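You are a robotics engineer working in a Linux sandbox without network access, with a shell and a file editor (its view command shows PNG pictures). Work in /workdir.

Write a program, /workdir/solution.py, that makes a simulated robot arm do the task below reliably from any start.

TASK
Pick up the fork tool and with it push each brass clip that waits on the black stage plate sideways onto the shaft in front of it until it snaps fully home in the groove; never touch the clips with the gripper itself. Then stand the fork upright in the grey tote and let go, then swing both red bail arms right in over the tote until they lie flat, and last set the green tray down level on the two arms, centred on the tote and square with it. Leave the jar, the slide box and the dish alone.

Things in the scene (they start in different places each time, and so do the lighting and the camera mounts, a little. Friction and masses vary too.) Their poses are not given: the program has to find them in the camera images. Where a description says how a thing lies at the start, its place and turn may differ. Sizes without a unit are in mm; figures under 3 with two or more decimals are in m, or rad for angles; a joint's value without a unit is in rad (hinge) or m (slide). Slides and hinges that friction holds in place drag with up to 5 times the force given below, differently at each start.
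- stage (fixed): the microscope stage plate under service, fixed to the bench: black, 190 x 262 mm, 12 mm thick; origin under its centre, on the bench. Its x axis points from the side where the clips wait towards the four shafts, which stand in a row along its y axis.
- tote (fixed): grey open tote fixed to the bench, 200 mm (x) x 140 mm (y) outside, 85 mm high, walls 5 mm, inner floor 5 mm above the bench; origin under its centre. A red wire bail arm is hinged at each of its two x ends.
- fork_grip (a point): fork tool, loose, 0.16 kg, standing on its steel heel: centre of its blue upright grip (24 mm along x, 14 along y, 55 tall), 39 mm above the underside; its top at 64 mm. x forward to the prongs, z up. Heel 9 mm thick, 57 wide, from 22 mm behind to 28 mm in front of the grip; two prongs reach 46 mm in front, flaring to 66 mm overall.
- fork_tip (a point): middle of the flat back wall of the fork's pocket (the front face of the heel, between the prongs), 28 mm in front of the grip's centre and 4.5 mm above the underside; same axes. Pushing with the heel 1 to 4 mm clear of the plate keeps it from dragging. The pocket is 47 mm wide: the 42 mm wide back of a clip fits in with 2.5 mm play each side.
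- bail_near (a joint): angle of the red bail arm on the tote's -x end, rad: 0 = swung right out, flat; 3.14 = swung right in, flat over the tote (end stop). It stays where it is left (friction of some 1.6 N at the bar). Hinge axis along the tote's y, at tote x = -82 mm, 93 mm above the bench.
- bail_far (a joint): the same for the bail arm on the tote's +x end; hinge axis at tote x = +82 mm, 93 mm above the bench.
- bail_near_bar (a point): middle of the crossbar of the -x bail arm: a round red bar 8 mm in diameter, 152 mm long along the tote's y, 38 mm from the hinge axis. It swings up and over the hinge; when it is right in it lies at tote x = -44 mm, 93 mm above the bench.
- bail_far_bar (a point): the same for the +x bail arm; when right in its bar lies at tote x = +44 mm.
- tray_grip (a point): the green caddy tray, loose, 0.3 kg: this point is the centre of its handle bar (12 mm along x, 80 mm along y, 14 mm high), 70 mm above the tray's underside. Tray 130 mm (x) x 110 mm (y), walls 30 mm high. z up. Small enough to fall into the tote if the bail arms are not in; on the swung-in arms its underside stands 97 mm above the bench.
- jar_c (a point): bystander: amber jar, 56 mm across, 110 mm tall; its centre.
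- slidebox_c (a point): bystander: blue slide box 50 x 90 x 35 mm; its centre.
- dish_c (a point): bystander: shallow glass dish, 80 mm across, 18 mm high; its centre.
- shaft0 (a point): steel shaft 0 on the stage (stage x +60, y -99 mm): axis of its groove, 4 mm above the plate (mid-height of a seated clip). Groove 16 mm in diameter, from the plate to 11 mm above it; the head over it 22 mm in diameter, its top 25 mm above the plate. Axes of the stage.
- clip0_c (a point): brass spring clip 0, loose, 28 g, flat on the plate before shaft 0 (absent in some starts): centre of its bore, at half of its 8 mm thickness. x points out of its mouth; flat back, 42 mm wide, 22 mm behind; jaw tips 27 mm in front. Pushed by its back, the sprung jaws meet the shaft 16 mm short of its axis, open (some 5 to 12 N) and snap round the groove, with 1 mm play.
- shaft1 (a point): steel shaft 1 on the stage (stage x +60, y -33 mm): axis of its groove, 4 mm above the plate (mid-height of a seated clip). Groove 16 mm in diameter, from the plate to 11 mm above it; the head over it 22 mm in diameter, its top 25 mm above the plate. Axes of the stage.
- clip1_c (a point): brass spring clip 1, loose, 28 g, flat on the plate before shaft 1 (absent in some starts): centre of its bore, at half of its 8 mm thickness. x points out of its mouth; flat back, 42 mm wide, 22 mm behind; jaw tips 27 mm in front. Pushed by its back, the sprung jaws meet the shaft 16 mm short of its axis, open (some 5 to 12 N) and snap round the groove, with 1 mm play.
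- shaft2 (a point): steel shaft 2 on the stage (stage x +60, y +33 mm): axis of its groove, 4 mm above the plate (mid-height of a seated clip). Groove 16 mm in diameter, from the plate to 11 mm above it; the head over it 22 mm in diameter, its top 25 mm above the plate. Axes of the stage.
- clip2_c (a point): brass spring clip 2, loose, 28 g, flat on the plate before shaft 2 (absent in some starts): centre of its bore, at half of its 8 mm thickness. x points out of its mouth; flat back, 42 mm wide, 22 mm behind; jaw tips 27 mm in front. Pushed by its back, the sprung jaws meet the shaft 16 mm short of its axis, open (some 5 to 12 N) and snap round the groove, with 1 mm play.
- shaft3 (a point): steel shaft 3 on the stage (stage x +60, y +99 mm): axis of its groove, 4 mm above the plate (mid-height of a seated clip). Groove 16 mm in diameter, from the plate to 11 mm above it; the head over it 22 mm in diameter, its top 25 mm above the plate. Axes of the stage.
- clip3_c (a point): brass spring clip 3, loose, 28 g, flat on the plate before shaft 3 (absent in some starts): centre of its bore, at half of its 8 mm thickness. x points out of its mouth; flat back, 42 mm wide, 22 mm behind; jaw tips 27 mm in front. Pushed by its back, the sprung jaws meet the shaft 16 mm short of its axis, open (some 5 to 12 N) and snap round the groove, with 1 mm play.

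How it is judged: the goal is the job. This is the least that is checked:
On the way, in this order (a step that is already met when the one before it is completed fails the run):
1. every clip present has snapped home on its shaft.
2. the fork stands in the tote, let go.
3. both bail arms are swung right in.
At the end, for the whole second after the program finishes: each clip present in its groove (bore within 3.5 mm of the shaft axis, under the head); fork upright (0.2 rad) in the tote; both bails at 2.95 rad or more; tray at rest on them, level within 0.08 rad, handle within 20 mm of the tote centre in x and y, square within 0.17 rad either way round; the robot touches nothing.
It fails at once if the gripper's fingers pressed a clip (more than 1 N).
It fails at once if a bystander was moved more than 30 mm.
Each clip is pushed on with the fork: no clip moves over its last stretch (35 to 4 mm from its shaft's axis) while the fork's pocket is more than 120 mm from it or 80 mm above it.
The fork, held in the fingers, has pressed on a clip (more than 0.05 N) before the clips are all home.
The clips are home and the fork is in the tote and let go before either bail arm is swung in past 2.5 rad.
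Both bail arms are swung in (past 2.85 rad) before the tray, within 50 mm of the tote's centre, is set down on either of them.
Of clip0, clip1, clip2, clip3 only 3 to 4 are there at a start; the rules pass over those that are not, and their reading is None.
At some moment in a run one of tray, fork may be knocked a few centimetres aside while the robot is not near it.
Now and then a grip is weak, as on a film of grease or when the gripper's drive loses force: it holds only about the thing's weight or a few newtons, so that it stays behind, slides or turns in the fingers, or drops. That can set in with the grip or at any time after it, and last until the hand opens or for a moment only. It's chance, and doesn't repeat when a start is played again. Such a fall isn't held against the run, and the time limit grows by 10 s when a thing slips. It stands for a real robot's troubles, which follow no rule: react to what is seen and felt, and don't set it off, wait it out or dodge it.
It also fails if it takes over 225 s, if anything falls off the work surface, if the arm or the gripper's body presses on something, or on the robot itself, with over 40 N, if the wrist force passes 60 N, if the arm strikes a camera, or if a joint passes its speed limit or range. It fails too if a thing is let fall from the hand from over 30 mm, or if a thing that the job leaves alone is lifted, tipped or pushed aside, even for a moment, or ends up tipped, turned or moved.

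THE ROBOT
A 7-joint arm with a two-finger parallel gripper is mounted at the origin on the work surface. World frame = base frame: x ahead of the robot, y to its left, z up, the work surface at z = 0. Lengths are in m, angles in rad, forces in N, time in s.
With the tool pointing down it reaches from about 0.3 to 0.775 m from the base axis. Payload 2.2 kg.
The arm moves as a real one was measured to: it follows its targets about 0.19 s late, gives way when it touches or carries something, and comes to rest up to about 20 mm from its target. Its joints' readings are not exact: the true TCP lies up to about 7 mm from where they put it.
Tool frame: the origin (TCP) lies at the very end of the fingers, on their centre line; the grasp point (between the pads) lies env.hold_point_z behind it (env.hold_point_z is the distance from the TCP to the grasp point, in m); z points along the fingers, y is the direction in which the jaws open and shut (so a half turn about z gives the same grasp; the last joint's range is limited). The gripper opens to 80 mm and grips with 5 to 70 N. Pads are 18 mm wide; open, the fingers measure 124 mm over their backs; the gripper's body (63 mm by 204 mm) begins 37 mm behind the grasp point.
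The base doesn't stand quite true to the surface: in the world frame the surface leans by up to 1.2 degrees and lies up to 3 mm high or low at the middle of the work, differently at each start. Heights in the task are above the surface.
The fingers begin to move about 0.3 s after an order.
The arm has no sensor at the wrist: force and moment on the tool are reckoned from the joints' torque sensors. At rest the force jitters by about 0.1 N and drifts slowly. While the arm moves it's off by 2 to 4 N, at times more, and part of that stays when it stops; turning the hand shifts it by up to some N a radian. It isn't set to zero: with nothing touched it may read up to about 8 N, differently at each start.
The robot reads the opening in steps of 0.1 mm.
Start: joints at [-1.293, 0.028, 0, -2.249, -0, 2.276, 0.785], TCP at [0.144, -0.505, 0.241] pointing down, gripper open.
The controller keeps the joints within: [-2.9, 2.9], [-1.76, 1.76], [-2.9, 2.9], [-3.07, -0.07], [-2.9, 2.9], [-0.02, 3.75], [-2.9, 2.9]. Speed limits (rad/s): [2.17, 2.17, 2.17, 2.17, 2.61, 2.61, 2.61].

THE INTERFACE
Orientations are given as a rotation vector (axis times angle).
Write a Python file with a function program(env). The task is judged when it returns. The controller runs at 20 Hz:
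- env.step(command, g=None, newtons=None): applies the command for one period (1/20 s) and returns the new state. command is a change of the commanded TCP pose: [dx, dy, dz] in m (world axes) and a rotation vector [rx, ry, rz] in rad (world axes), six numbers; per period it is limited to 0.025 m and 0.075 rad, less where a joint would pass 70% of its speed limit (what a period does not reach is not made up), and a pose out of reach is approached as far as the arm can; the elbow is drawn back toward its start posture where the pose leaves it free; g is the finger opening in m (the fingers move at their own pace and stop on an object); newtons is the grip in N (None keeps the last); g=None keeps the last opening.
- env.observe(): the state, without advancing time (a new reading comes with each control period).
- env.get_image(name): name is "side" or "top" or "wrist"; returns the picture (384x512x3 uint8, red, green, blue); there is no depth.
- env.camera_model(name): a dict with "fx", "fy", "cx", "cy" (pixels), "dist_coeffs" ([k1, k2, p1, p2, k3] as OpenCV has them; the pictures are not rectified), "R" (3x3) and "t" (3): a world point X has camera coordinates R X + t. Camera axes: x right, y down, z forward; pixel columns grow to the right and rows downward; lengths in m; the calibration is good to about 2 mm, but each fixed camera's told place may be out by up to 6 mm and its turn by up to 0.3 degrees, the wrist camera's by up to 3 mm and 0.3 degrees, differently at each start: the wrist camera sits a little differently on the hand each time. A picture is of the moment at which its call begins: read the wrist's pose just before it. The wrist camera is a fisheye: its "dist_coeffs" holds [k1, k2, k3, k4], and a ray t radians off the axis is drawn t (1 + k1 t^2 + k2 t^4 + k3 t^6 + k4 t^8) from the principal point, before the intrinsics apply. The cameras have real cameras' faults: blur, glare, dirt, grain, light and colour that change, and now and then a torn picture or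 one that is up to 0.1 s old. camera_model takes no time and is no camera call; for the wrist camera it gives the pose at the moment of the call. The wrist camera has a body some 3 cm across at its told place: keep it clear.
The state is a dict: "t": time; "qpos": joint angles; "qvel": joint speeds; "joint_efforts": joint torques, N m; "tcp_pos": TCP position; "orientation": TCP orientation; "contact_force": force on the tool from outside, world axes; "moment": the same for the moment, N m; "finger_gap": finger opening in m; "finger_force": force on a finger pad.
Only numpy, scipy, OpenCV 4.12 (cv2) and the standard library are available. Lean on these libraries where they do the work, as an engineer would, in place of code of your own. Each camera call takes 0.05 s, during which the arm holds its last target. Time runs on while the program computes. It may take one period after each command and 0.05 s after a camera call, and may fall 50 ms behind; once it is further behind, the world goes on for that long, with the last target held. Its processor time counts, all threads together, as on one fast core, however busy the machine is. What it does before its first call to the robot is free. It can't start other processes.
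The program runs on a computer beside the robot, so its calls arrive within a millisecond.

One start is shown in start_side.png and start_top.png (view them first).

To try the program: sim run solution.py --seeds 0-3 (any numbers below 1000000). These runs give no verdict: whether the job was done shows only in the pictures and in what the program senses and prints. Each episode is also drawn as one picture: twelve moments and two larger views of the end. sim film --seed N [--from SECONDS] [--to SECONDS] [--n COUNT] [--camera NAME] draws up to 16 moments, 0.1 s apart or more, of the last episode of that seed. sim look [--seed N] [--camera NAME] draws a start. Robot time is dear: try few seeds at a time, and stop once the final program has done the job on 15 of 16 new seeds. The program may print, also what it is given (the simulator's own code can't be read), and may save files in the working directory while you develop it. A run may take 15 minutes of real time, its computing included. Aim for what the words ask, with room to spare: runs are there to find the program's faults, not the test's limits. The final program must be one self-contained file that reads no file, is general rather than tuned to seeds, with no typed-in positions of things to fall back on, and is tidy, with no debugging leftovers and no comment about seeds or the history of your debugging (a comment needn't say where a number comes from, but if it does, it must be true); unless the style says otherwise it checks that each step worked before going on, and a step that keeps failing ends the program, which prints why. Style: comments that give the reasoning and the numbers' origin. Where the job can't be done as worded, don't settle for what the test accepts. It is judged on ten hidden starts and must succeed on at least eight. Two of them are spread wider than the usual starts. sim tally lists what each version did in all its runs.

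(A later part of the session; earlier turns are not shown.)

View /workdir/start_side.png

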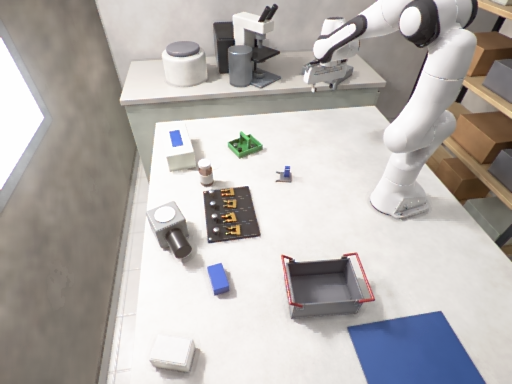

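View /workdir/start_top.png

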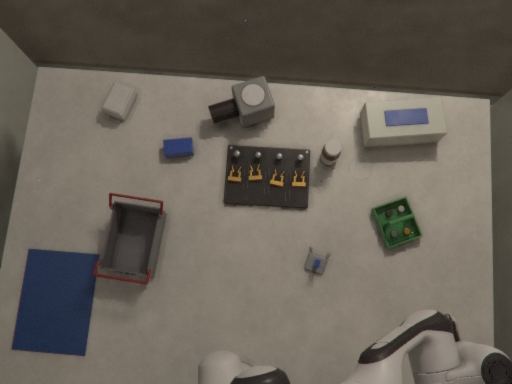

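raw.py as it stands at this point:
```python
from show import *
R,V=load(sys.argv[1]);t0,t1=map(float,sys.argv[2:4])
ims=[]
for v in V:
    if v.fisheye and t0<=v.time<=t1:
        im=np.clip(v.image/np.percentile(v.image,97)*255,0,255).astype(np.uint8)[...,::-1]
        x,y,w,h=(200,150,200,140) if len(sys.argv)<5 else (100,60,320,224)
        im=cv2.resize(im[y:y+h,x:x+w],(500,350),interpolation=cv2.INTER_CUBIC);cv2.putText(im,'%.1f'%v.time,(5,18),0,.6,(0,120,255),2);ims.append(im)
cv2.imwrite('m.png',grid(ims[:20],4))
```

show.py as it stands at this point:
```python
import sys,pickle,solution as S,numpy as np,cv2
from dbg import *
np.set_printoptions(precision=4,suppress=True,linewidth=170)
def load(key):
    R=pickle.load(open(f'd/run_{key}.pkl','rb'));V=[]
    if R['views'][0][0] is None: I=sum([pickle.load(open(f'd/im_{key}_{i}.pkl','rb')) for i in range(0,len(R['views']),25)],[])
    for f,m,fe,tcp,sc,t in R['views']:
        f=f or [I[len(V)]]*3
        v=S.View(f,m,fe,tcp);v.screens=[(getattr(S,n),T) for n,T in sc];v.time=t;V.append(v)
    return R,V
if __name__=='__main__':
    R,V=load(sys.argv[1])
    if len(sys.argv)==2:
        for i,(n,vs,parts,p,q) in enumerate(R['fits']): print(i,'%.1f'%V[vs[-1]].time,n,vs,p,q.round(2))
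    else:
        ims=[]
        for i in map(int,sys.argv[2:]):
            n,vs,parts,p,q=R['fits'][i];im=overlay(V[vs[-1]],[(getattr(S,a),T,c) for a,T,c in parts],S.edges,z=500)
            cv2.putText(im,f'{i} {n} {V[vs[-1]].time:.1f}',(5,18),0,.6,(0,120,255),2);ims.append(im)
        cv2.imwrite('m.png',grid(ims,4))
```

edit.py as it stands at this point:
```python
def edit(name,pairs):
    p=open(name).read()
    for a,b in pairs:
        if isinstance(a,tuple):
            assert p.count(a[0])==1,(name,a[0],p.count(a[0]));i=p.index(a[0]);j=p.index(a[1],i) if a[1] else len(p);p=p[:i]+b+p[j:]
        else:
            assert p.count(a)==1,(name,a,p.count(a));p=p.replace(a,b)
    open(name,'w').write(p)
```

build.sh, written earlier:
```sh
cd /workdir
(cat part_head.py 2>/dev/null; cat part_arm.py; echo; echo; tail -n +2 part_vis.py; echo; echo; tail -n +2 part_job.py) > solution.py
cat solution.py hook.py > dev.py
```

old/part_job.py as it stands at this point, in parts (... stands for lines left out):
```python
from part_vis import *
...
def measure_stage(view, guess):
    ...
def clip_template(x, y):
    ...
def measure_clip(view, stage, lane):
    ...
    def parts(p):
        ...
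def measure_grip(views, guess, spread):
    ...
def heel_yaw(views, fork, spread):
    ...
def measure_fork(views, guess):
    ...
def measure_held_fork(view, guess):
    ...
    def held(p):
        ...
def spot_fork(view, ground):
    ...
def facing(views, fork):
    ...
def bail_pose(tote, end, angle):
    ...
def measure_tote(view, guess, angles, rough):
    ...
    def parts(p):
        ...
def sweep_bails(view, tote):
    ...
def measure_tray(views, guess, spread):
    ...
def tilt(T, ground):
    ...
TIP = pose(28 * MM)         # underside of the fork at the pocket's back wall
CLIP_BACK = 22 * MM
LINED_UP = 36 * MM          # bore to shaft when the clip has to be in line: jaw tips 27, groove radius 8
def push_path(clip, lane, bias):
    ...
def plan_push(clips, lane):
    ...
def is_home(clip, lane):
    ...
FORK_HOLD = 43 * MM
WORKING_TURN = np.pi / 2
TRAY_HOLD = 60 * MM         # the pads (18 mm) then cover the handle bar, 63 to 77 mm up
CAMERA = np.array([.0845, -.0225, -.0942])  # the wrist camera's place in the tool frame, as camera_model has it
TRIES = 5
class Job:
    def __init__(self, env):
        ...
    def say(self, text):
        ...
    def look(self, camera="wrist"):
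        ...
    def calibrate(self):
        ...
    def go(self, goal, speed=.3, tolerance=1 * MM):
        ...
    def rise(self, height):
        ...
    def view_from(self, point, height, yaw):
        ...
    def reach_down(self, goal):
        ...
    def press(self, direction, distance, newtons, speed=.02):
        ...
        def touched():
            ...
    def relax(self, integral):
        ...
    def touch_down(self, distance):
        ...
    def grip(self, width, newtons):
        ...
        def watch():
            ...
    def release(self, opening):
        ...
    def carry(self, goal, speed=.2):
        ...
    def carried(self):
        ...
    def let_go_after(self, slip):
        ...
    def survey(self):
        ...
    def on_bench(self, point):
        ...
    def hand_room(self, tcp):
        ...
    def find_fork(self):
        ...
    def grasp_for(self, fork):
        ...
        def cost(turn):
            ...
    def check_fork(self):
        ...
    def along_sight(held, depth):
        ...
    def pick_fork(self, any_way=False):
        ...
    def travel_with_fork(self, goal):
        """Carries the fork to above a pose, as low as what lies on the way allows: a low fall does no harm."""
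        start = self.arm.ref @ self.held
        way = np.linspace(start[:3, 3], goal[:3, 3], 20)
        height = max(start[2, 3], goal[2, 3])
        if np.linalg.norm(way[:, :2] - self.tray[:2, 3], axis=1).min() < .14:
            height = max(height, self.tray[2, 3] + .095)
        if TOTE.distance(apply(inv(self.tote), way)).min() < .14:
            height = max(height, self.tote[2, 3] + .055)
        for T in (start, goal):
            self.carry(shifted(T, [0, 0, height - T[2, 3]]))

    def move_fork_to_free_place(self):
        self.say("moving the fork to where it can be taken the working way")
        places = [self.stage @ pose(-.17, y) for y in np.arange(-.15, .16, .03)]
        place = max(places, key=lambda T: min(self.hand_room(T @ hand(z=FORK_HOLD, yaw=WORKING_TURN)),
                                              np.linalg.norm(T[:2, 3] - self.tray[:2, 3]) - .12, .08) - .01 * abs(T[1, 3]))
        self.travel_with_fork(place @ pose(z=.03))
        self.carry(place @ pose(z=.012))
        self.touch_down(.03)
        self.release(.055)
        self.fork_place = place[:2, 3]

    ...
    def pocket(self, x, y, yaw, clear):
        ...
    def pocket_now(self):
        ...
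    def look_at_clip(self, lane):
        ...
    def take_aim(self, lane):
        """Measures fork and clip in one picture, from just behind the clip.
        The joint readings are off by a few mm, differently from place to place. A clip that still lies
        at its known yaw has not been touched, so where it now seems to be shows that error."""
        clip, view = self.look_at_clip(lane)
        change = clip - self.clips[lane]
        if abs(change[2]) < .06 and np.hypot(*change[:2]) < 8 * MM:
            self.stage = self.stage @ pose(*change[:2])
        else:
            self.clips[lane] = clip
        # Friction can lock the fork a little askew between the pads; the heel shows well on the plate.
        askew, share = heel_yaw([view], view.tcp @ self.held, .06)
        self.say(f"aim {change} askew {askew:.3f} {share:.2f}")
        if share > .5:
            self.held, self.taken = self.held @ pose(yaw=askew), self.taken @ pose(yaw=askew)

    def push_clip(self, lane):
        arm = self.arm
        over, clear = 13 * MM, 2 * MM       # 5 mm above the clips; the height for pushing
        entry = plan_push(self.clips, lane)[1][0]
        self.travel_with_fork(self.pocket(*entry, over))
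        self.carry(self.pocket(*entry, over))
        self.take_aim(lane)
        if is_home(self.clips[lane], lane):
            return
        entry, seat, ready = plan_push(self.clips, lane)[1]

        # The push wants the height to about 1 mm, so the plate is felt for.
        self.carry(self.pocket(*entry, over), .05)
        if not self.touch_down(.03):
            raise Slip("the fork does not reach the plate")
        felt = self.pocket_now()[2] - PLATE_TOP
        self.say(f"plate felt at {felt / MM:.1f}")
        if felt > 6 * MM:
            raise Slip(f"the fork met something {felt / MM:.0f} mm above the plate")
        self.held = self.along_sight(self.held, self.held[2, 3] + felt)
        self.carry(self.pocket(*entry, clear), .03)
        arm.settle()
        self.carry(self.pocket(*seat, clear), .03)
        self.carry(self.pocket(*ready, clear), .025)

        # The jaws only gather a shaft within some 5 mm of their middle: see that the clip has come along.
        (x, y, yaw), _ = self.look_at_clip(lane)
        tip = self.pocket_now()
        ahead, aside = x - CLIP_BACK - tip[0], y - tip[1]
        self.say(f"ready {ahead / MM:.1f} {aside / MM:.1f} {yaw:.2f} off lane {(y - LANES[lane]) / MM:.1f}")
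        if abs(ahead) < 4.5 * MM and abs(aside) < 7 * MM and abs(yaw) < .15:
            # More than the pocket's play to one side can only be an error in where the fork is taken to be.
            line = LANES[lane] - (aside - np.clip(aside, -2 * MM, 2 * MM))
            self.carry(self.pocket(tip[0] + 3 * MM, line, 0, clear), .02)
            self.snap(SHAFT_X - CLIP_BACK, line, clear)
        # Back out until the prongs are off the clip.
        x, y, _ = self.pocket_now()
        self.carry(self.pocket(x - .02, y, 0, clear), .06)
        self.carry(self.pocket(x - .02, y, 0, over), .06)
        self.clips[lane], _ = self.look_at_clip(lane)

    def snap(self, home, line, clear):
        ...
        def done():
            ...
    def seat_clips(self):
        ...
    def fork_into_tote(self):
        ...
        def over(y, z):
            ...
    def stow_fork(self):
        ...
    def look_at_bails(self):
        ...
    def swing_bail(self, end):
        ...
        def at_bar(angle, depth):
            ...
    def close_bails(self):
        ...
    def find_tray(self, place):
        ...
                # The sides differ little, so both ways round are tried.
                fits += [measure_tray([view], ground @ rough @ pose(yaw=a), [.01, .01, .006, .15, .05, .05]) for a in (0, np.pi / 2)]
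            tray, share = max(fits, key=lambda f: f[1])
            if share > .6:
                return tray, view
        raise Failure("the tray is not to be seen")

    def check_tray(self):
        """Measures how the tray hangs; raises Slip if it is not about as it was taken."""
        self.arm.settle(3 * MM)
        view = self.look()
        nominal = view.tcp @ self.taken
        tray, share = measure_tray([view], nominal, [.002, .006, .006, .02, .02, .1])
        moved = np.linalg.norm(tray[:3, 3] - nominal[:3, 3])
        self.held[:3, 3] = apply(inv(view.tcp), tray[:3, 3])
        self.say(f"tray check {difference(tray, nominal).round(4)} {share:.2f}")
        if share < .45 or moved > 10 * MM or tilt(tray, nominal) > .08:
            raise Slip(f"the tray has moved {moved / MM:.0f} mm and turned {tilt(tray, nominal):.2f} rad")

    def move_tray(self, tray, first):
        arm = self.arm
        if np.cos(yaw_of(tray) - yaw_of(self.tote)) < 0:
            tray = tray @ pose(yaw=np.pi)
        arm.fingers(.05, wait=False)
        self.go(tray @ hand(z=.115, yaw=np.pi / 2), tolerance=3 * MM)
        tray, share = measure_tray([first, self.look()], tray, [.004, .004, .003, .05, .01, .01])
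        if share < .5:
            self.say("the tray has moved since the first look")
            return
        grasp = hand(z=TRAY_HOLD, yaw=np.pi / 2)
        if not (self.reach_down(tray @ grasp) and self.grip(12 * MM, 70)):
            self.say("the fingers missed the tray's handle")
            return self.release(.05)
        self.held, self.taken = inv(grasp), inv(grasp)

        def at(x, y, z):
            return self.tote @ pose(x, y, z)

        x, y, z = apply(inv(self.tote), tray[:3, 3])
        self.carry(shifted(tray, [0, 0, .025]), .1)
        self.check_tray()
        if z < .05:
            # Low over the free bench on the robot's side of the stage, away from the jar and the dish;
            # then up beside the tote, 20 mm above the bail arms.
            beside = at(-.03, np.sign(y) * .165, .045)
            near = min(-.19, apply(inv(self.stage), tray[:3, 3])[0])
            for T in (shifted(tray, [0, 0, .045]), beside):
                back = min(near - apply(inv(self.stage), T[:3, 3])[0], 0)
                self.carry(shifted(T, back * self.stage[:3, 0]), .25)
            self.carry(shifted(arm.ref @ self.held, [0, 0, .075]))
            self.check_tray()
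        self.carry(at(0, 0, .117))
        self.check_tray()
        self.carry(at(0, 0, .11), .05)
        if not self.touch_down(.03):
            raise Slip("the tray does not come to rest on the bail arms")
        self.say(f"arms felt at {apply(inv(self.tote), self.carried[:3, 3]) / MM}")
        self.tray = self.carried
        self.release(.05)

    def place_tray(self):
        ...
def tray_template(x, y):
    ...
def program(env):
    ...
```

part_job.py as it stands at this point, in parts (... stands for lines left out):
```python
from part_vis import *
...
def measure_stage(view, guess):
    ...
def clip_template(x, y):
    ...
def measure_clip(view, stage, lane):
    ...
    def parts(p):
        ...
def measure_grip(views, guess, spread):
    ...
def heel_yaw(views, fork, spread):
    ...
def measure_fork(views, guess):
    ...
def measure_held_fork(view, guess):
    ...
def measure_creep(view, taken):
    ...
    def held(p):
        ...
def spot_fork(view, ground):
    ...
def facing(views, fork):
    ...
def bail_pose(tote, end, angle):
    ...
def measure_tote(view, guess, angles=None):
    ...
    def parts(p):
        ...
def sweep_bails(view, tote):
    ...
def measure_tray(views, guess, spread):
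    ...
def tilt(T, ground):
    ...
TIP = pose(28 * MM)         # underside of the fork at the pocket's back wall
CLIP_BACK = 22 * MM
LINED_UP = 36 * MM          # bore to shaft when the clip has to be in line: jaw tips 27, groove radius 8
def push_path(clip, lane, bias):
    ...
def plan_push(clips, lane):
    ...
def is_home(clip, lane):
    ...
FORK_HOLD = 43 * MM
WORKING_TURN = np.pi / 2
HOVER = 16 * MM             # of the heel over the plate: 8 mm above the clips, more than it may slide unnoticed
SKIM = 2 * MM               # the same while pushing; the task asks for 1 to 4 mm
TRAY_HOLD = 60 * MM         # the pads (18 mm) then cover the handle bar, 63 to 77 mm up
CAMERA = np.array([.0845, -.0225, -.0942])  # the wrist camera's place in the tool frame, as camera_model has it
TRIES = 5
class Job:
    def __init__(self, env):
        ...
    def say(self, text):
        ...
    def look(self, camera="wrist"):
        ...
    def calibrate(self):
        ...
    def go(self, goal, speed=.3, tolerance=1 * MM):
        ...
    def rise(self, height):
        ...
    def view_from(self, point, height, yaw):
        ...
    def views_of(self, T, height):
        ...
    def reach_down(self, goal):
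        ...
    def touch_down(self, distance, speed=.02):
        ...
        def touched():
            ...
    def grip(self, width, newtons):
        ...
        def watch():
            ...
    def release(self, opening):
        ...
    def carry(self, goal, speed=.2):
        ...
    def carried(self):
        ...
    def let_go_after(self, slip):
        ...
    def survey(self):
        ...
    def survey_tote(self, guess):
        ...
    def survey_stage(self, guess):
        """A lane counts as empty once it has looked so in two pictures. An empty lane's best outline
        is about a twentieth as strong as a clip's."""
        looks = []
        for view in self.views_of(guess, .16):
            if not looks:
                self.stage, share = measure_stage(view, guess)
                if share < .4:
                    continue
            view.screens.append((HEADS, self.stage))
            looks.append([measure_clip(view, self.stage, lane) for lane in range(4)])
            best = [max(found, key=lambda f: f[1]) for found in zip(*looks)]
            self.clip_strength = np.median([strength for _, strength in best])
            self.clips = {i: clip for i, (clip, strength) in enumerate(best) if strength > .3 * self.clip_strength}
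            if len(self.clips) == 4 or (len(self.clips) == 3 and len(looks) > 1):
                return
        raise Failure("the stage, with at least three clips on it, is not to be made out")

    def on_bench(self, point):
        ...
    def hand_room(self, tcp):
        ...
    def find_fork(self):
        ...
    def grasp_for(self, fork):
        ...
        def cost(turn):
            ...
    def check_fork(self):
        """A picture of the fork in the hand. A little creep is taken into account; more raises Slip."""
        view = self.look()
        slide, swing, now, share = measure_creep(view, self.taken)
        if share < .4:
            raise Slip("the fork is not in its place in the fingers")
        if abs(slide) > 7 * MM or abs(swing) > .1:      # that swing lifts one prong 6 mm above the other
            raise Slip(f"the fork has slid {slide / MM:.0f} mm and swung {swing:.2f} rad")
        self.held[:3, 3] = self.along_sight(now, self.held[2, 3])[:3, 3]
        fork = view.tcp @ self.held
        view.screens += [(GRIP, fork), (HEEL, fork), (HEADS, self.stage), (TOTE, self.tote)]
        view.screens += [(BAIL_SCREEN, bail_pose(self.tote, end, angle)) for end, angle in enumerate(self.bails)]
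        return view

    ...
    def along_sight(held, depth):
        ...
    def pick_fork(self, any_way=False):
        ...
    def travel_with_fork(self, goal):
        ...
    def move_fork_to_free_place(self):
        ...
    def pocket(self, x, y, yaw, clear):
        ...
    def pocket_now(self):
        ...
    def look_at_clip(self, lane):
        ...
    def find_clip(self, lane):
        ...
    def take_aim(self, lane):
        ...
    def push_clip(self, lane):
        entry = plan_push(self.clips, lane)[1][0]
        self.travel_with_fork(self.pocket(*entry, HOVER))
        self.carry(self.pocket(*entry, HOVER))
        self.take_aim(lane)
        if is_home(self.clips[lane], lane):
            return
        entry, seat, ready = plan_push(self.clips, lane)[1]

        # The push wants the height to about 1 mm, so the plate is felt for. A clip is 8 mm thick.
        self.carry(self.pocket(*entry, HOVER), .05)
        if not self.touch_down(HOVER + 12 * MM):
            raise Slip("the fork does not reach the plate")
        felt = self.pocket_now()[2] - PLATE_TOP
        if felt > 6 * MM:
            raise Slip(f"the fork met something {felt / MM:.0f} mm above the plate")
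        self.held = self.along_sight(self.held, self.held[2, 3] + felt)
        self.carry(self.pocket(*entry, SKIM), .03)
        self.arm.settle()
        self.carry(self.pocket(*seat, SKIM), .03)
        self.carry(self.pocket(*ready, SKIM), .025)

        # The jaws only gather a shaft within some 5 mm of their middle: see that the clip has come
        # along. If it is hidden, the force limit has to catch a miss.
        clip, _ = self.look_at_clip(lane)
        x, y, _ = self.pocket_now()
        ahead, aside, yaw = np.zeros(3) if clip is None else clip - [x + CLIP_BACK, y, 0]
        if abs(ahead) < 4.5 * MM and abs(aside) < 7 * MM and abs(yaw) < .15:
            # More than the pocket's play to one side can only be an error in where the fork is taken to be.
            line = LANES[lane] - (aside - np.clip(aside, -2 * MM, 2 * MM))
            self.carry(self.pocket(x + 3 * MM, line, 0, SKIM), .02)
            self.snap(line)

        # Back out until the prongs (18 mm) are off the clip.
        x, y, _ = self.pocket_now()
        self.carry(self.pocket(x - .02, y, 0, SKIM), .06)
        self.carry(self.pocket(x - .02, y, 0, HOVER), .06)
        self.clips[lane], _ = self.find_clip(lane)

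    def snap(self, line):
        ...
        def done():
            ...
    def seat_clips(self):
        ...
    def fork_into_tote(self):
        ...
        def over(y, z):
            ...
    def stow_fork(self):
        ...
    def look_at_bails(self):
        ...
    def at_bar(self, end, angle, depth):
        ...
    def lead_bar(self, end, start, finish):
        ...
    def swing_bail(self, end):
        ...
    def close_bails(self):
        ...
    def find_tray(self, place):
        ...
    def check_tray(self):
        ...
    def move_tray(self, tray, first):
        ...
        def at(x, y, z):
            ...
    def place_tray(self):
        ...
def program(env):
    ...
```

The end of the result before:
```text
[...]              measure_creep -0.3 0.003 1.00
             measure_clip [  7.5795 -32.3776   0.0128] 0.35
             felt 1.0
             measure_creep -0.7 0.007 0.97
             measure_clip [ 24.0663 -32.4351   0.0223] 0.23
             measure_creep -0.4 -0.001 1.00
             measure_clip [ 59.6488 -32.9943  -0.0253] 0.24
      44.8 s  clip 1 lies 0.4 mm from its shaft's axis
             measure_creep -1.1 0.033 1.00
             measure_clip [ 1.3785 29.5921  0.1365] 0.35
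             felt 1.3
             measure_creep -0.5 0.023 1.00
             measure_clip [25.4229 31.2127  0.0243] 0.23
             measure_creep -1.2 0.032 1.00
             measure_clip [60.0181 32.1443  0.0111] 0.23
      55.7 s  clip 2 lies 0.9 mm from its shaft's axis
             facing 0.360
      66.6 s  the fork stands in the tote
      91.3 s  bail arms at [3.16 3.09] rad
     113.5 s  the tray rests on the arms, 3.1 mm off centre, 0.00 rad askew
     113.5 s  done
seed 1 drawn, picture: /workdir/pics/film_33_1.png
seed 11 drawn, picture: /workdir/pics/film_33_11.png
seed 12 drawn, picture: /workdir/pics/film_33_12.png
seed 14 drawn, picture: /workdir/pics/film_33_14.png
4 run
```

```bash
cd /workdir && sim film --seed 14 --from 66 --to 110 --n 12 --camera wrist; python3 raw.py 123579 29 90 w; cp m.png m1.png; python3 raw.py 587421 68 110 w; python3 show.py 587421 | tail -n +48
```

View /workdir/m1.png

View /workdir/m.png

```text
picture: /workdir/pics/part_0_14.png
47 75.0 measure_grip [20] [-0.0047 -0.0131 -0.0004  0.1801  0.0023  0.0081] [0.31]
48 75.0 measure_grip [20] [-0.0001  0.0098  0.0006 -0.5403 -0.0008 -0.0015] [0.26]
49 75.0 measure_grip [20] [ 0.0085 -0.0008  0.0007  0.5106 -0.001   0.0035] [0.38]
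50 76.8 measure_grip [22] [ 0.0011  0.0015 -0.0004  0.9623  0.001  -0.0017] [0.91]
51 76.8 measure_grip [22] [ 0.001   0.0003 -0.0004  0.179   0.0009 -0.0023] [0.9]
52 76.8 measure_grip [22] [ 0.0028 -0.0018 -0.0004 -0.6074  0.0006 -0.0013] [0.84]
53 76.8 measure_grip [22] [ 0.0012 -0.0051 -0.0004 -1.3602  0.0002 -0.0022] [0.88]
54 77.7 measure_grip [23] [ 0.0001 -0.0003 -0.0003  0.8223 -0.0002  0.0001] [0.4]
55 77.7 measure_grip [23] [ 0.0088  0.0012 -0.0004  0.0858  0.0059 -0.0004] [0.24]
56 77.7 measure_grip [23] [-0.0002 -0.0002 -0.0004 -0.5536 -0.      0.0001] [0.7]
57 77.7 measure_grip [23] [-0.0006  0.0006 -0.0003 -1.262  -0.0005  0.0002] [0.55]
58 84.0 measure_grip [27] [-0.0004 -0.0005 -0.0004  0.883  -0.0004  0.    ] [0.65]
59 84.0 measure_grip [27] [ 0.0083  0.0014 -0.0004  0.193   0.0056  0.0001] [0.29]
60 84.0 measure_grip [27] [-0.0001  0.     -0.0004 -0.5006 -0.0001 -0.    ] [0.6]
61 84.0 measure_grip [27] [ 0.0019 -0.0074 -0.0001 -1.1673  0.0055  0.0007] [0.22]
62 87.6 measure_grip [27, 28] [ 0.0037 -0.0004 -0.001  -0.0435 -0.0021  0.    ] [0.33]
63 87.6 heel_yaw [27, 28] [0.0027 0.0003 0.1414] [0.26]
64 87.6 measure_grip [27, 28] [ 0.0024 -0.0002 -0.0001 -0.     -0.0018  0.0008] [0.33]
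65 89.8 measure_grip [29] [ 0.0002 -0.0001 -0.0003  0.8625 -0.      0.0001] [0.5]
66 89.8 measure_grip [29] [ 0.0085  0.002  -0.0002  0.1115  0.0131 -0.0055] [0.53]
67 89.8 measure_grip [29] [ 0.      0.0001 -0.0004 -0.5155 -0.     -0.0001] [0.6]
68 89.8 measure_grip [29] [-0.0003  0.0009 -0.0003 -1.2569 -0.0006 -0.0001] [0.65]
69 91.6 measure_grip [29, 30] [-0.003  -0.0002 -0.0014 -0.042  -0.0032 -0.0013] [0.29]
70 91.6 heel_yaw [29, 30] [ 0.0002 -0.0004 -0.0114] [0.23]
71 91.6 measure_grip [29, 30] [ 0.      0.0001 -0.0012 -0.     -0.003  -0.0006] [0.33]
72 93.8 measure_grip [31] [ 0.0049  0.0072 -0.0002  1.0245  0.0043  0.0116] [0.79]
73 93.8 measure_grip [31] [ 0.0087 -0.0005 -0.0003  0.2844  0.0133 -0.0181] [0.84]
74 93.8 measure_grip [31] [-0.0032  0.0021 -0.0004 -0.5836 -0.0017  0.0018] [0.9]
75 93.8 measure_grip [31] [ 0.0027 -0.0097 -0.0007 -1.2983 -0.0007  0.0093] [0.6]
76 98.5 measure_grip [31, 32] [ 0.0006 -0.0013  0.0019 -0.0317  0.0006 -0.0049] [0.35]
77 98.5 heel_yaw [31, 32] [-0.0049  0.0004  0.0771] [0.26]
78 98.5 measure_grip [31, 32] [ 0.0013  0.0001  0.0009 -0.     -0.0015 -0.0023] [0.26]
79 100.6 measure_grip [33] [-0.0011 -0.0017 -0.0003  0.9998 -0.0022  0.0032] [0.59]
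80 100.6 measure_grip [33] [ 0.0066  0.0017 -0.0001  0.077   0.0177  0.0061] [0.9]
81 100.6 measure_grip [33] [-0.0052  0.0034  0.0001 -0.0875  0.0012 -0.0003] [0.43]
82 100.6 measure_grip [33] [0.0046 0.     0.     0.2617 0.0033 0.0011] [0.4]
83 102.1 measure_grip [33, 34] [-0.0049 -0.0008 -0.0005  0.1338 -0.0035 -0.0056] [0.58]
84 102.1 heel_yaw [33, 34] [ 0.002  -0.0001  0.0894] [0.16]
85 102.1 measure_grip [33, 34] [-0.0003 -0.0012 -0.0012 -0.0001 -0.0023 -0.0031] [0.53]
86 105.4 measure_grip [35] [ 0.0016  0.0023 -0.0004  0.9766  0.0018 -0.002 ] [0.9]
87 105.4 measure_grip [35] [ 0.01    0.0015 -0.0003  0.1935  0.0067  0.0002] [0.85]
88 105.4 measure_grip [35] [ 0.0007 -0.0006 -0.0004 -0.6409  0.0016 -0.0012] [0.9]
89 105.4 measure_grip [35] [-0.0008  0.0002 -0.0002 -1.1803 -0.0002  0.0004] [0.45]
90 109.7 measure_grip [35, 36] [ 0.0043  0.0004  0.0005 -0.0021  0.0016 -0.0022] [0.63]
91 109.7 heel_yaw [35, 36] [-0.0017  0.0001 -0.0473] [0.2]
92 109.7 measure_grip [35, 36] [ 0.0108 -0.0013  0.0006  0.      0.0001 -0.0021] [0.54]
```

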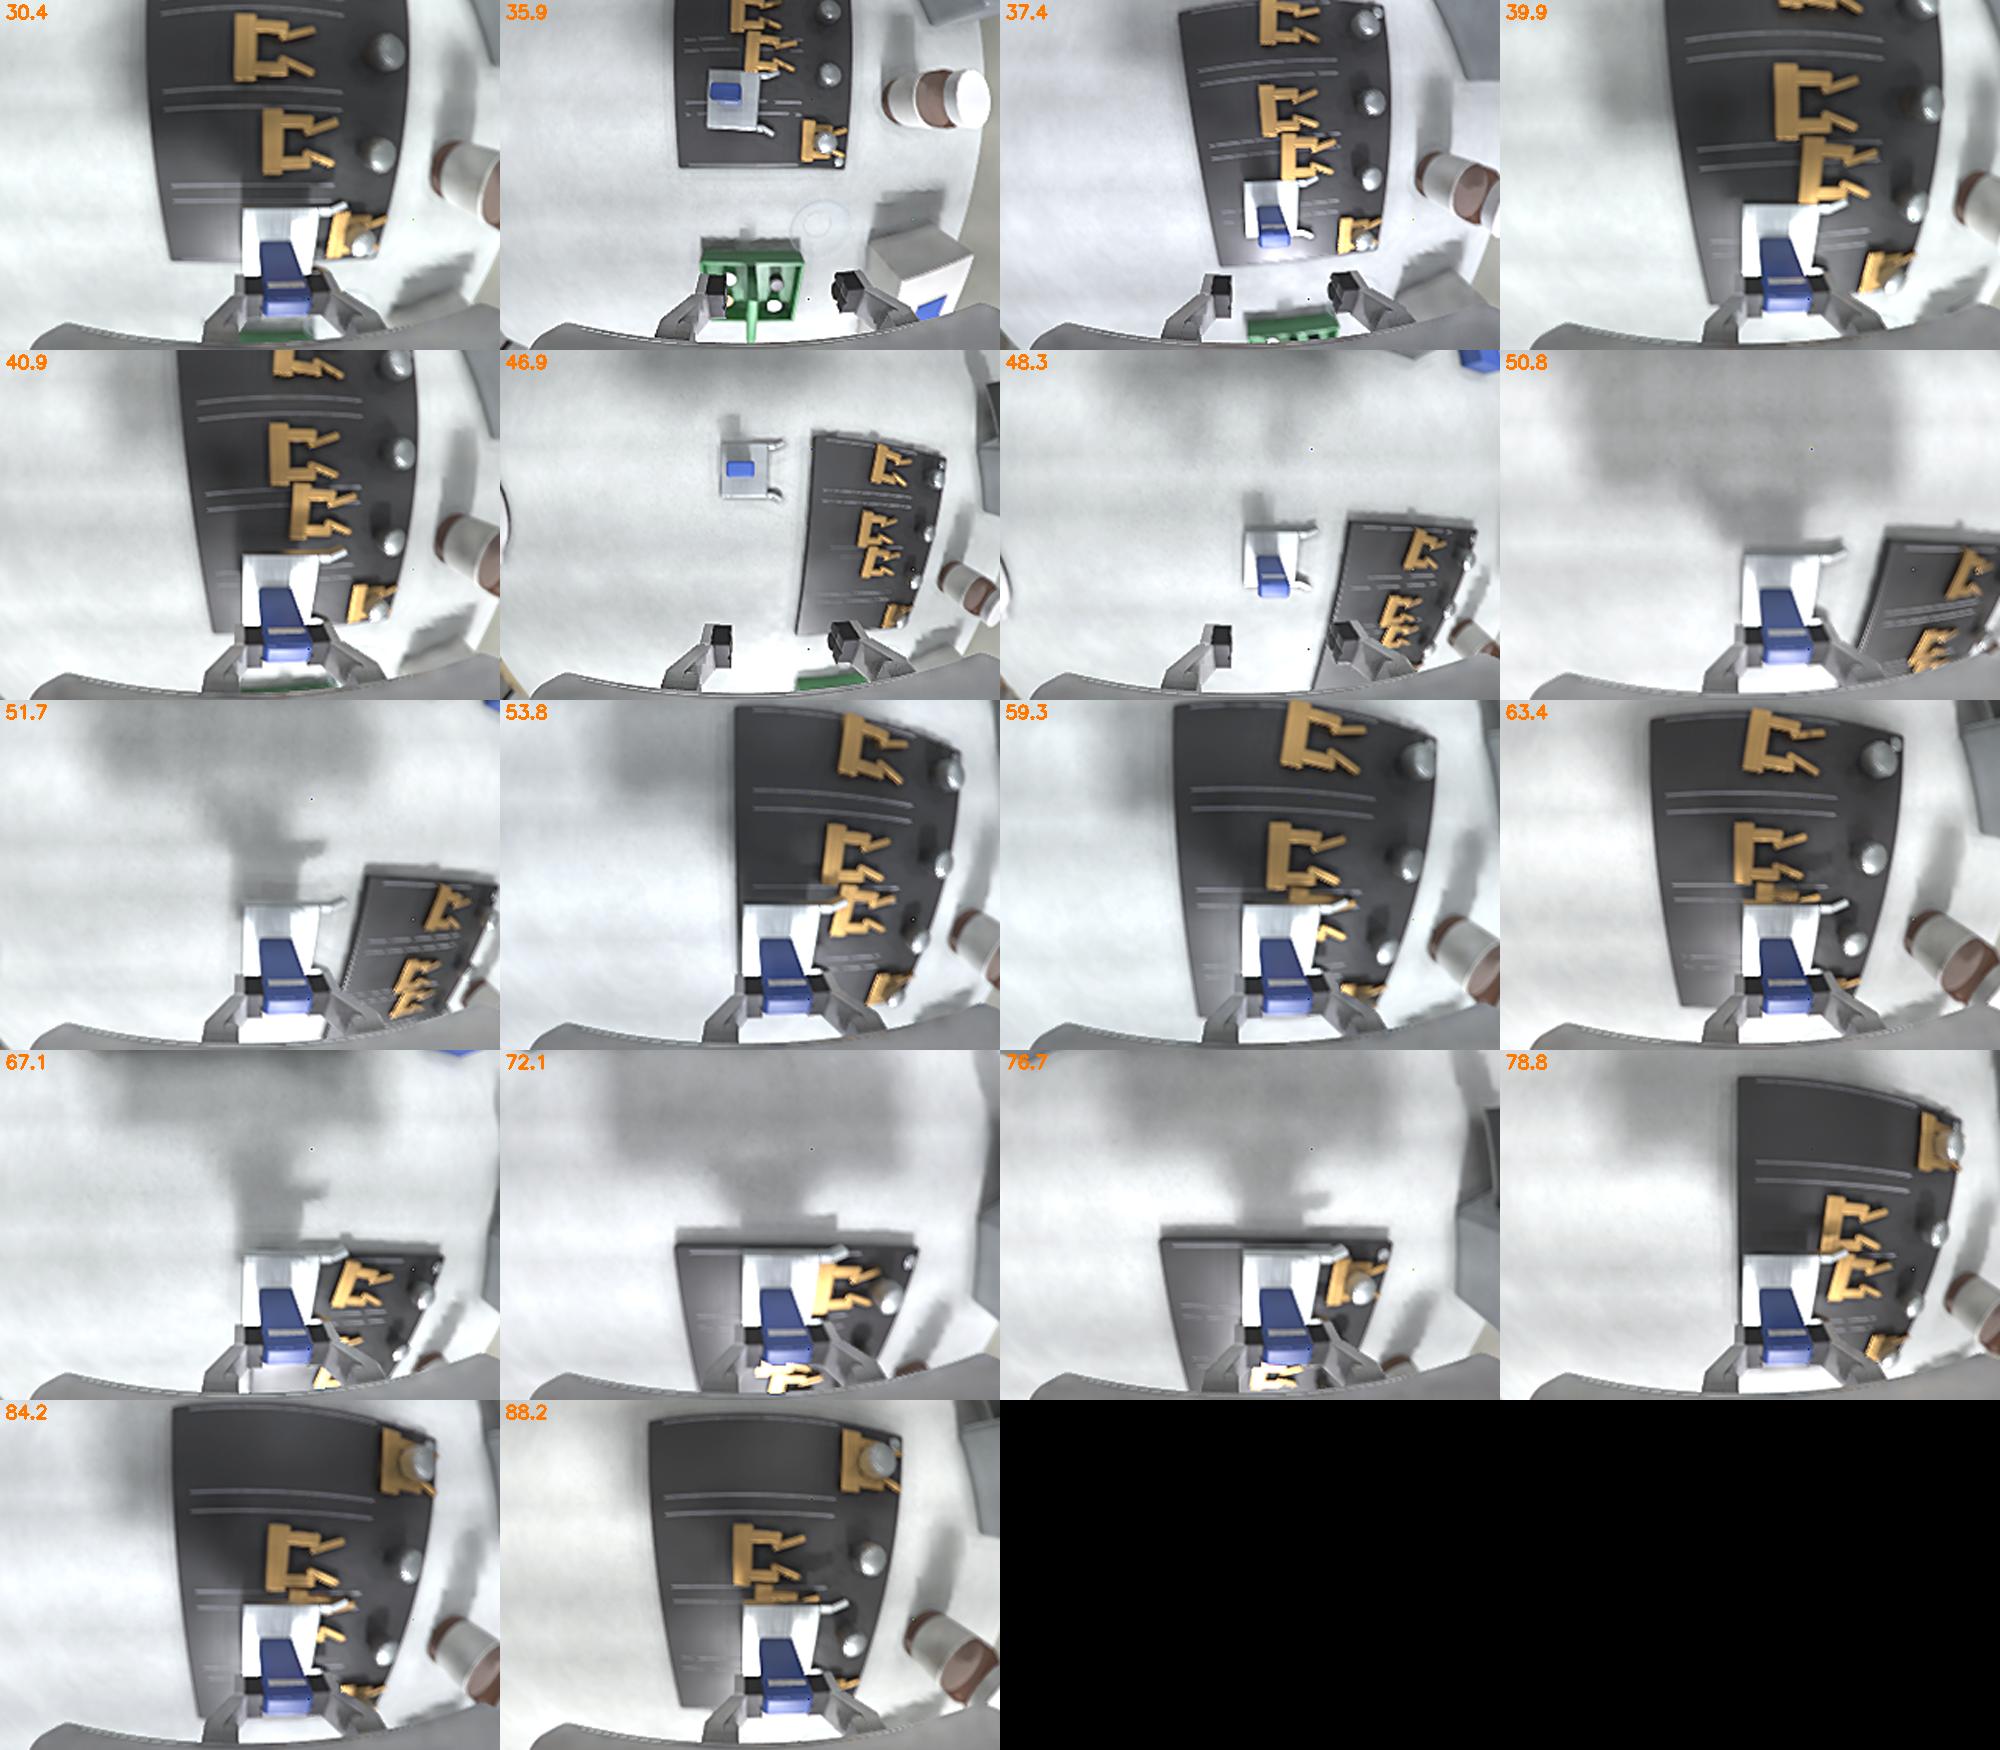

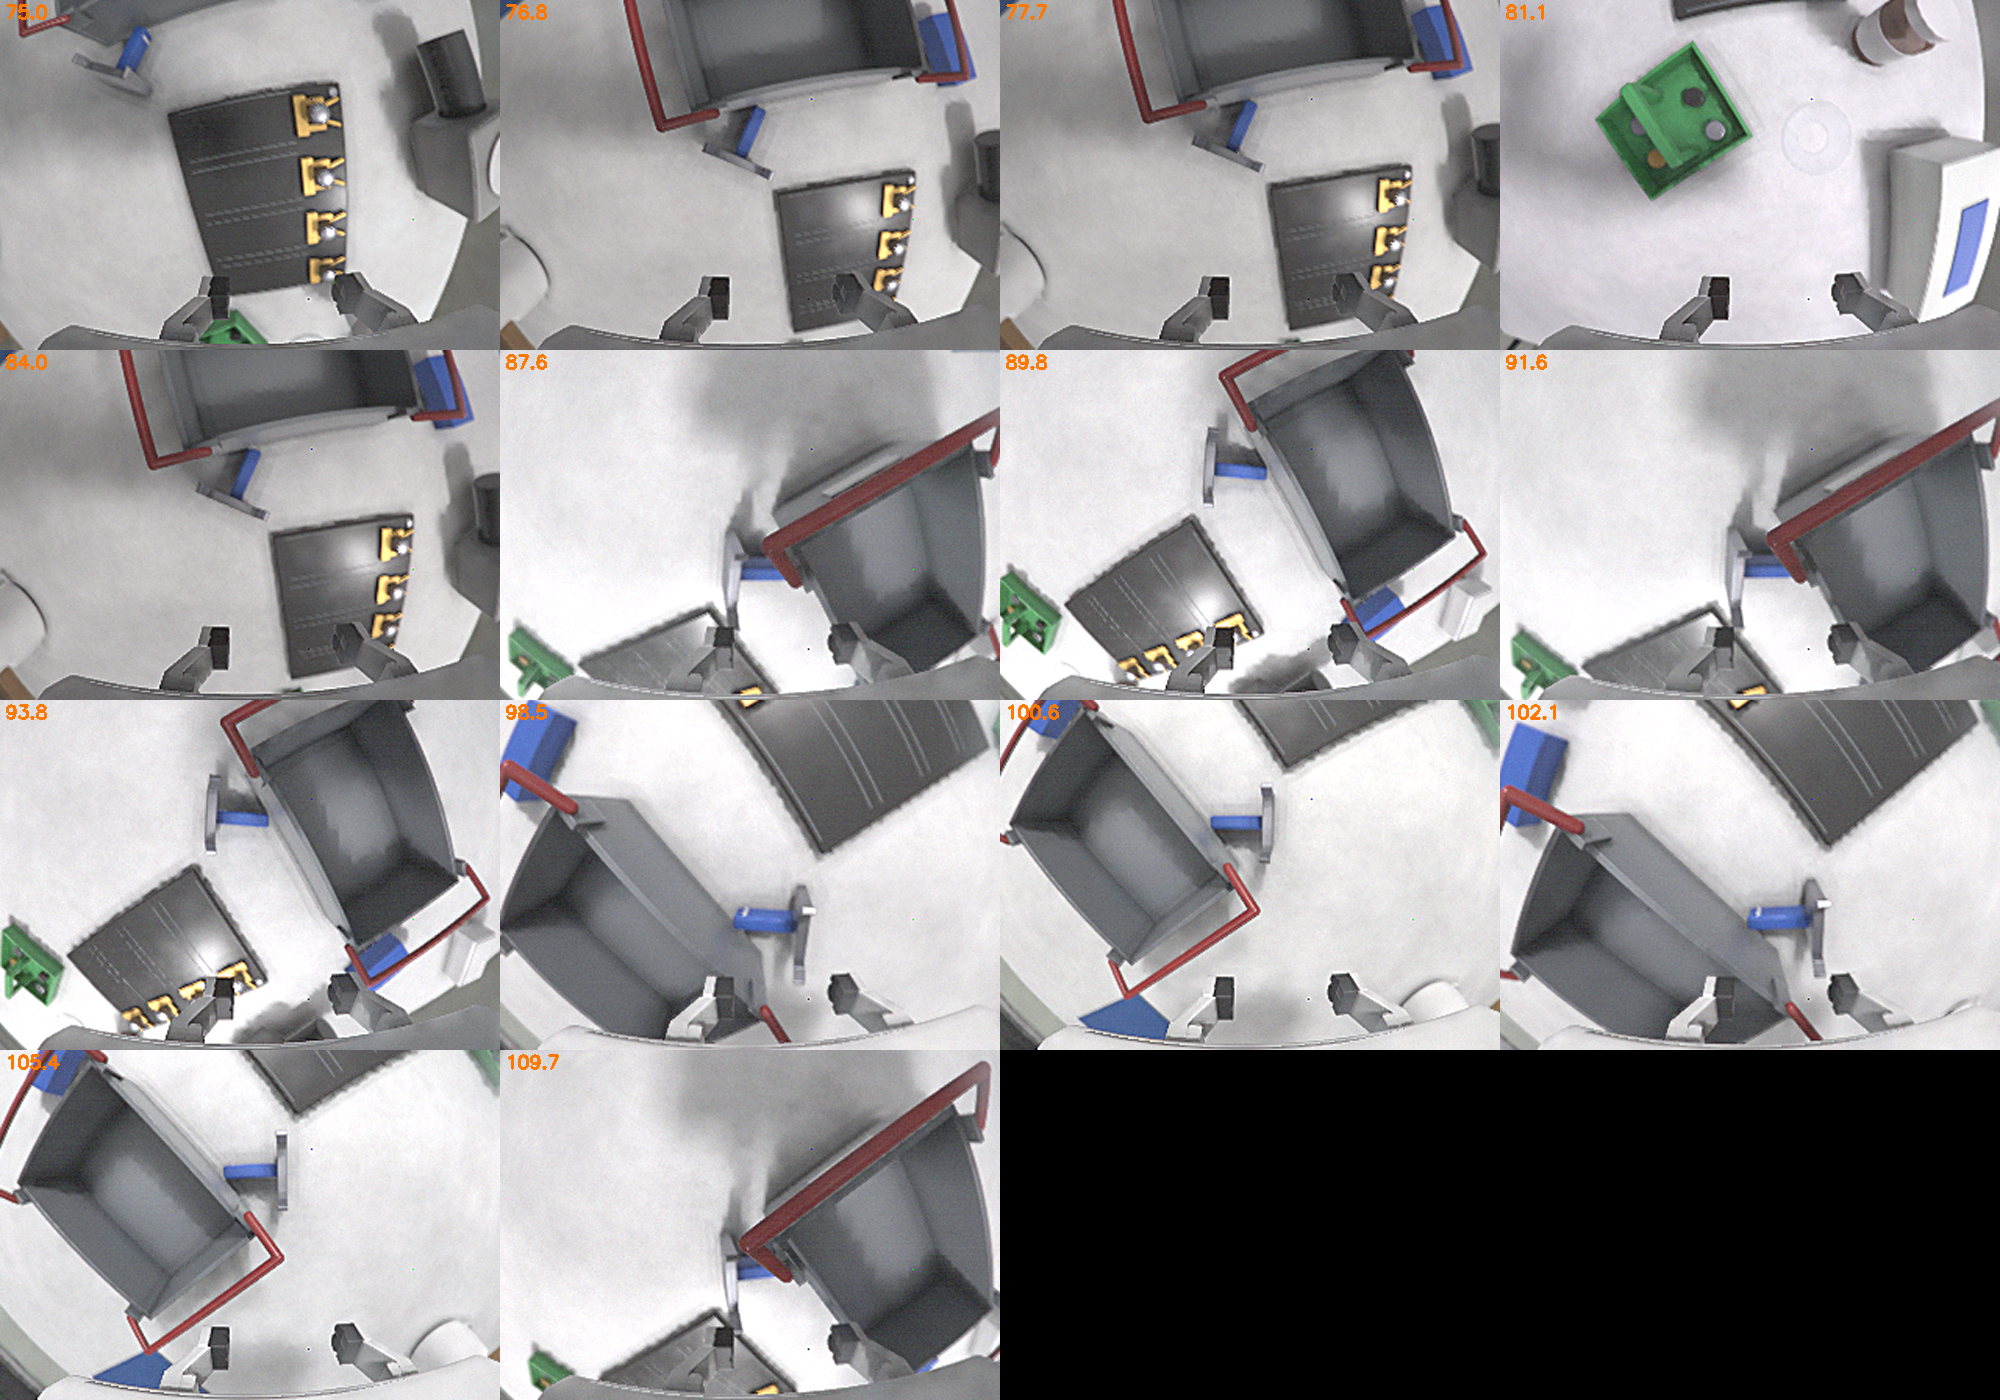

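```bash
cd /workdir && python3 - <<'E'
from edit import edit
edit('part_job.py',[
('''        entry = plan_push(self.clips, lane)[1][0]
        self.travel_with_fork(self.pocket(*entry, HOVER))
        self.carry(self.pocket(*entry, HOVER))
        self.take_aim(lane)
''','''        # The fork changes lanes behind all the clips: should it slip there, it shoves none of them.
        behind = min(x for x, _, _ in self.clips.values()) - CLIP_BACK - 27 * MM
        x, y, _ = self.pocket_now()
        if x > behind:
            self.travel_with_fork(self.pocket(behind, y, 0, HOVER))
        _, y, yaw = plan_push(self.clips, lane)[1][0]
        self.travel_with_fork(self.pocket(behind, y, yaw, HOVER))
        self.take_aim(lane)
'''),
('''        if felt > 6 * MM:''','''        if felt > 4.5 * MM:'''),
('''        """Carries the fork to above a pose, as low''','''        """Carries the fork to a pose, as low'''),
('''        for T in (start, goal):
            self.carry(shifted(T, [0, 0, height - T[2, 3]]))
''','''        if height > start[2, 3] + 5 * MM:
            self.carry(shifted(start, [0, 0, height - start[2, 3]]))
        if height > goal[2, 3] + 5 * MM:
            self.carry(shifted(goal, [0, 0, height - goal[2, 3]]))
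        self.carry(goal)
'''),
('''        self.travel_with_fork(place @ pose(z=.03))
        self.carry(place @ pose(z=.012))
        self.touch_down(.03)
''','''        self.travel_with_fork(place @ pose(z=.02))
        self.touch_down(.03, .03)
'''),
('''        if share < .4:
            raise Slip("the fork is not''','''        if share < .3:
            raise Slip("the fork is not'''),
('''        # Friction can lock the fork''','''        # An earlier push or a slip may have shoved a waiting neighbour.
        for other in {lane - 1, lane + 1} & self.clips.keys():
            if not is_home(self.clips[other], other):
                clip, strength = measure_clip(view, self.stage, other)
                if strength > .5 * self.clip_strength and norm((clip - self.clips[other])[:2]) > 6 * MM:
                    self.clips[other] = clip
        # Friction can lock the fork'''),
('''self.carry(self.pocket(*entry, HOVER), .05)''','''self.carry(self.pocket(*entry, HOVER), .06)'''),
])
E
cat > faults.txt <<'E'
{123579:[('push_clip',2,1.0,'drop'),('check_tray',2,-.0,'drop')],
 587421:[('push_clip',1,.7,'drop'),('lead_bar',1,2.6,'drop')],
 53796:[('check_tray',2,.7,'drop')]}
E
sh build.sh; sim run dev.py --seeds 12,14,2,8 | grep -v "measure_c"
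```

```text
seed 12: ran (156.3 s, 1.75 s of it while the program computed)
  peaks (forces smoothed over 0.04 s; joint_speed as a share of its limit): {'wrist_N': 21.73, 'joint_speed': 0.48}
  printed:
    key 123579
       6.9 s  clips in lanes [0, 1, 2, 3], bail arms at [0.48 0.6 ] rad
             facing 0.276
             facing 0.475
             felt -2.8
      29.8 s  clip 0 lies 1.7 mm from its shaft's axis
    INJECT drop at 30.7667
      31.1 s  slip: the fingers went from 23.5 to 25.7 mm
             facing 0.493
             facing 1.142
      40.8 s  moving the fork to where it can be taken the working way
             facing 0.317
             facing 0.742
             felt -1.5
      62.7 s  clip 1 lies 1.3 mm from its shaft's axis
             felt 0.6
      75.2 s  clip 2 lies 1.7 mm from its shaft's axis
             felt 1.3
      88.2 s  clip 3 lies 1.8 mm from its shaft's axis
             facing 0.340
      98.9 s  the fork stands in the tote
     121.3 s  bail arms at [3.18 3.13] rad
    INJECT drop at 134.7
     135.1 s  slip: the fingers went from 11.6 to 13.8 mm
     154.7 s  the tray rests on the arms, 4.9 mm off centre, 0.00 rad askew
     154.7 s  done
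seed 14: ran (133.4 s, 2.55 s of it while the program computed)
  peaks (forces smoothed over 0.04 s; joint_speed as a share of its limit): {'wrist_N': 24.18, 'joint_speed': 0.47}
  printed:
    key 587421
       7.3 s  clips in lanes [0, 1, 2, 3], bail arms at [0.49 0.74] rad
             facing 0.245
             facing 0.428
    INJECT drop at 16.4583
      16.8 s  slip: the fingers went from 23.4 to 25.7 mm
             facing 0.121
             facing 0.344
             felt -2.1
      40.9 s  clip 0 lies 1.4 mm from its shaft's axis
             felt 1.3
      56.1 s  clip 1 lies 1.0 mm from its shaft's axis
             felt 0.9
      67.5 s  clip 2 lies 1.7 mm from its shaft's axis
             felt 1.1
      80.2 s  clip 3 lies 1.8 mm from its shaft's axis
             facing 0.230
      90.5 s  the fork stands in the tote
    INJECT drop at 97.55829999999999
     113.0 s  bail arms at [3.15 3.15] rad
     131.5 s  the tray rests on the arms, 3.4 mm off centre, 0.01 rad askew
     131.5 s  done
seed 2: ran (133.09 s, 2.44 s of it while the program computed)
  peaks (forces smoothed over 0.04 s; joint_speed as a share of its limit): {'wrist_N': 34.23, 'joint_speed': 0.48}
  printed:
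    key 53796
       9.5 s  clips in lanes [0, 1, 2, 3], bail arms at [0.13 0.63] rad
             facing 0.201
             facing 0.413
             felt -2.8
      32.0 s  clip 0 lies 0.8 mm from its shaft's axis
             felt 0.8
      43.1 s  clip 1 lies 1.4 mm from its shaft's axis
             felt 1.3
      53.9 s  clip 2 lies 1.5 mm from its shaft's axis
             felt 1.2
      64.5 s  clip 3 lies 0.2 mm from its shaft's axis
             facing 0.335
      75.1 s  the fork stands in the tote
      98.8 s  bail arms at [3.18 3.09] rad
    INJECT drop at 114.6333
     115.3 s  slip: the fingers went from 11.4 to 13.6 mm
     131.4 s  the tray rests on the arms, 3.4 mm off centre, 0.00 rad askew
     131.4 s  done
seed 8: ran (11.52 s, 0.37 s of it while the program computed)
  peaks (forces smoothed over 0.04 s; joint_speed as a share of its limit): {'wrist_N': 3.12, 'joint_speed': 0.27}
  printed:
    key 169733
      10.1 s  stopped: the stage, with at least three clips on it, is not to be made out
seed 2 drawn, picture: /workdir/pics/film_37_2.png
seed 8 drawn, picture: /workdir/pics/film_37_8.png
seed 12 drawn, picture: /workdir/pics/film_37_12.png
seed 14 drawn, picture: /workdir/pics/film_37_14.png
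4 run
```

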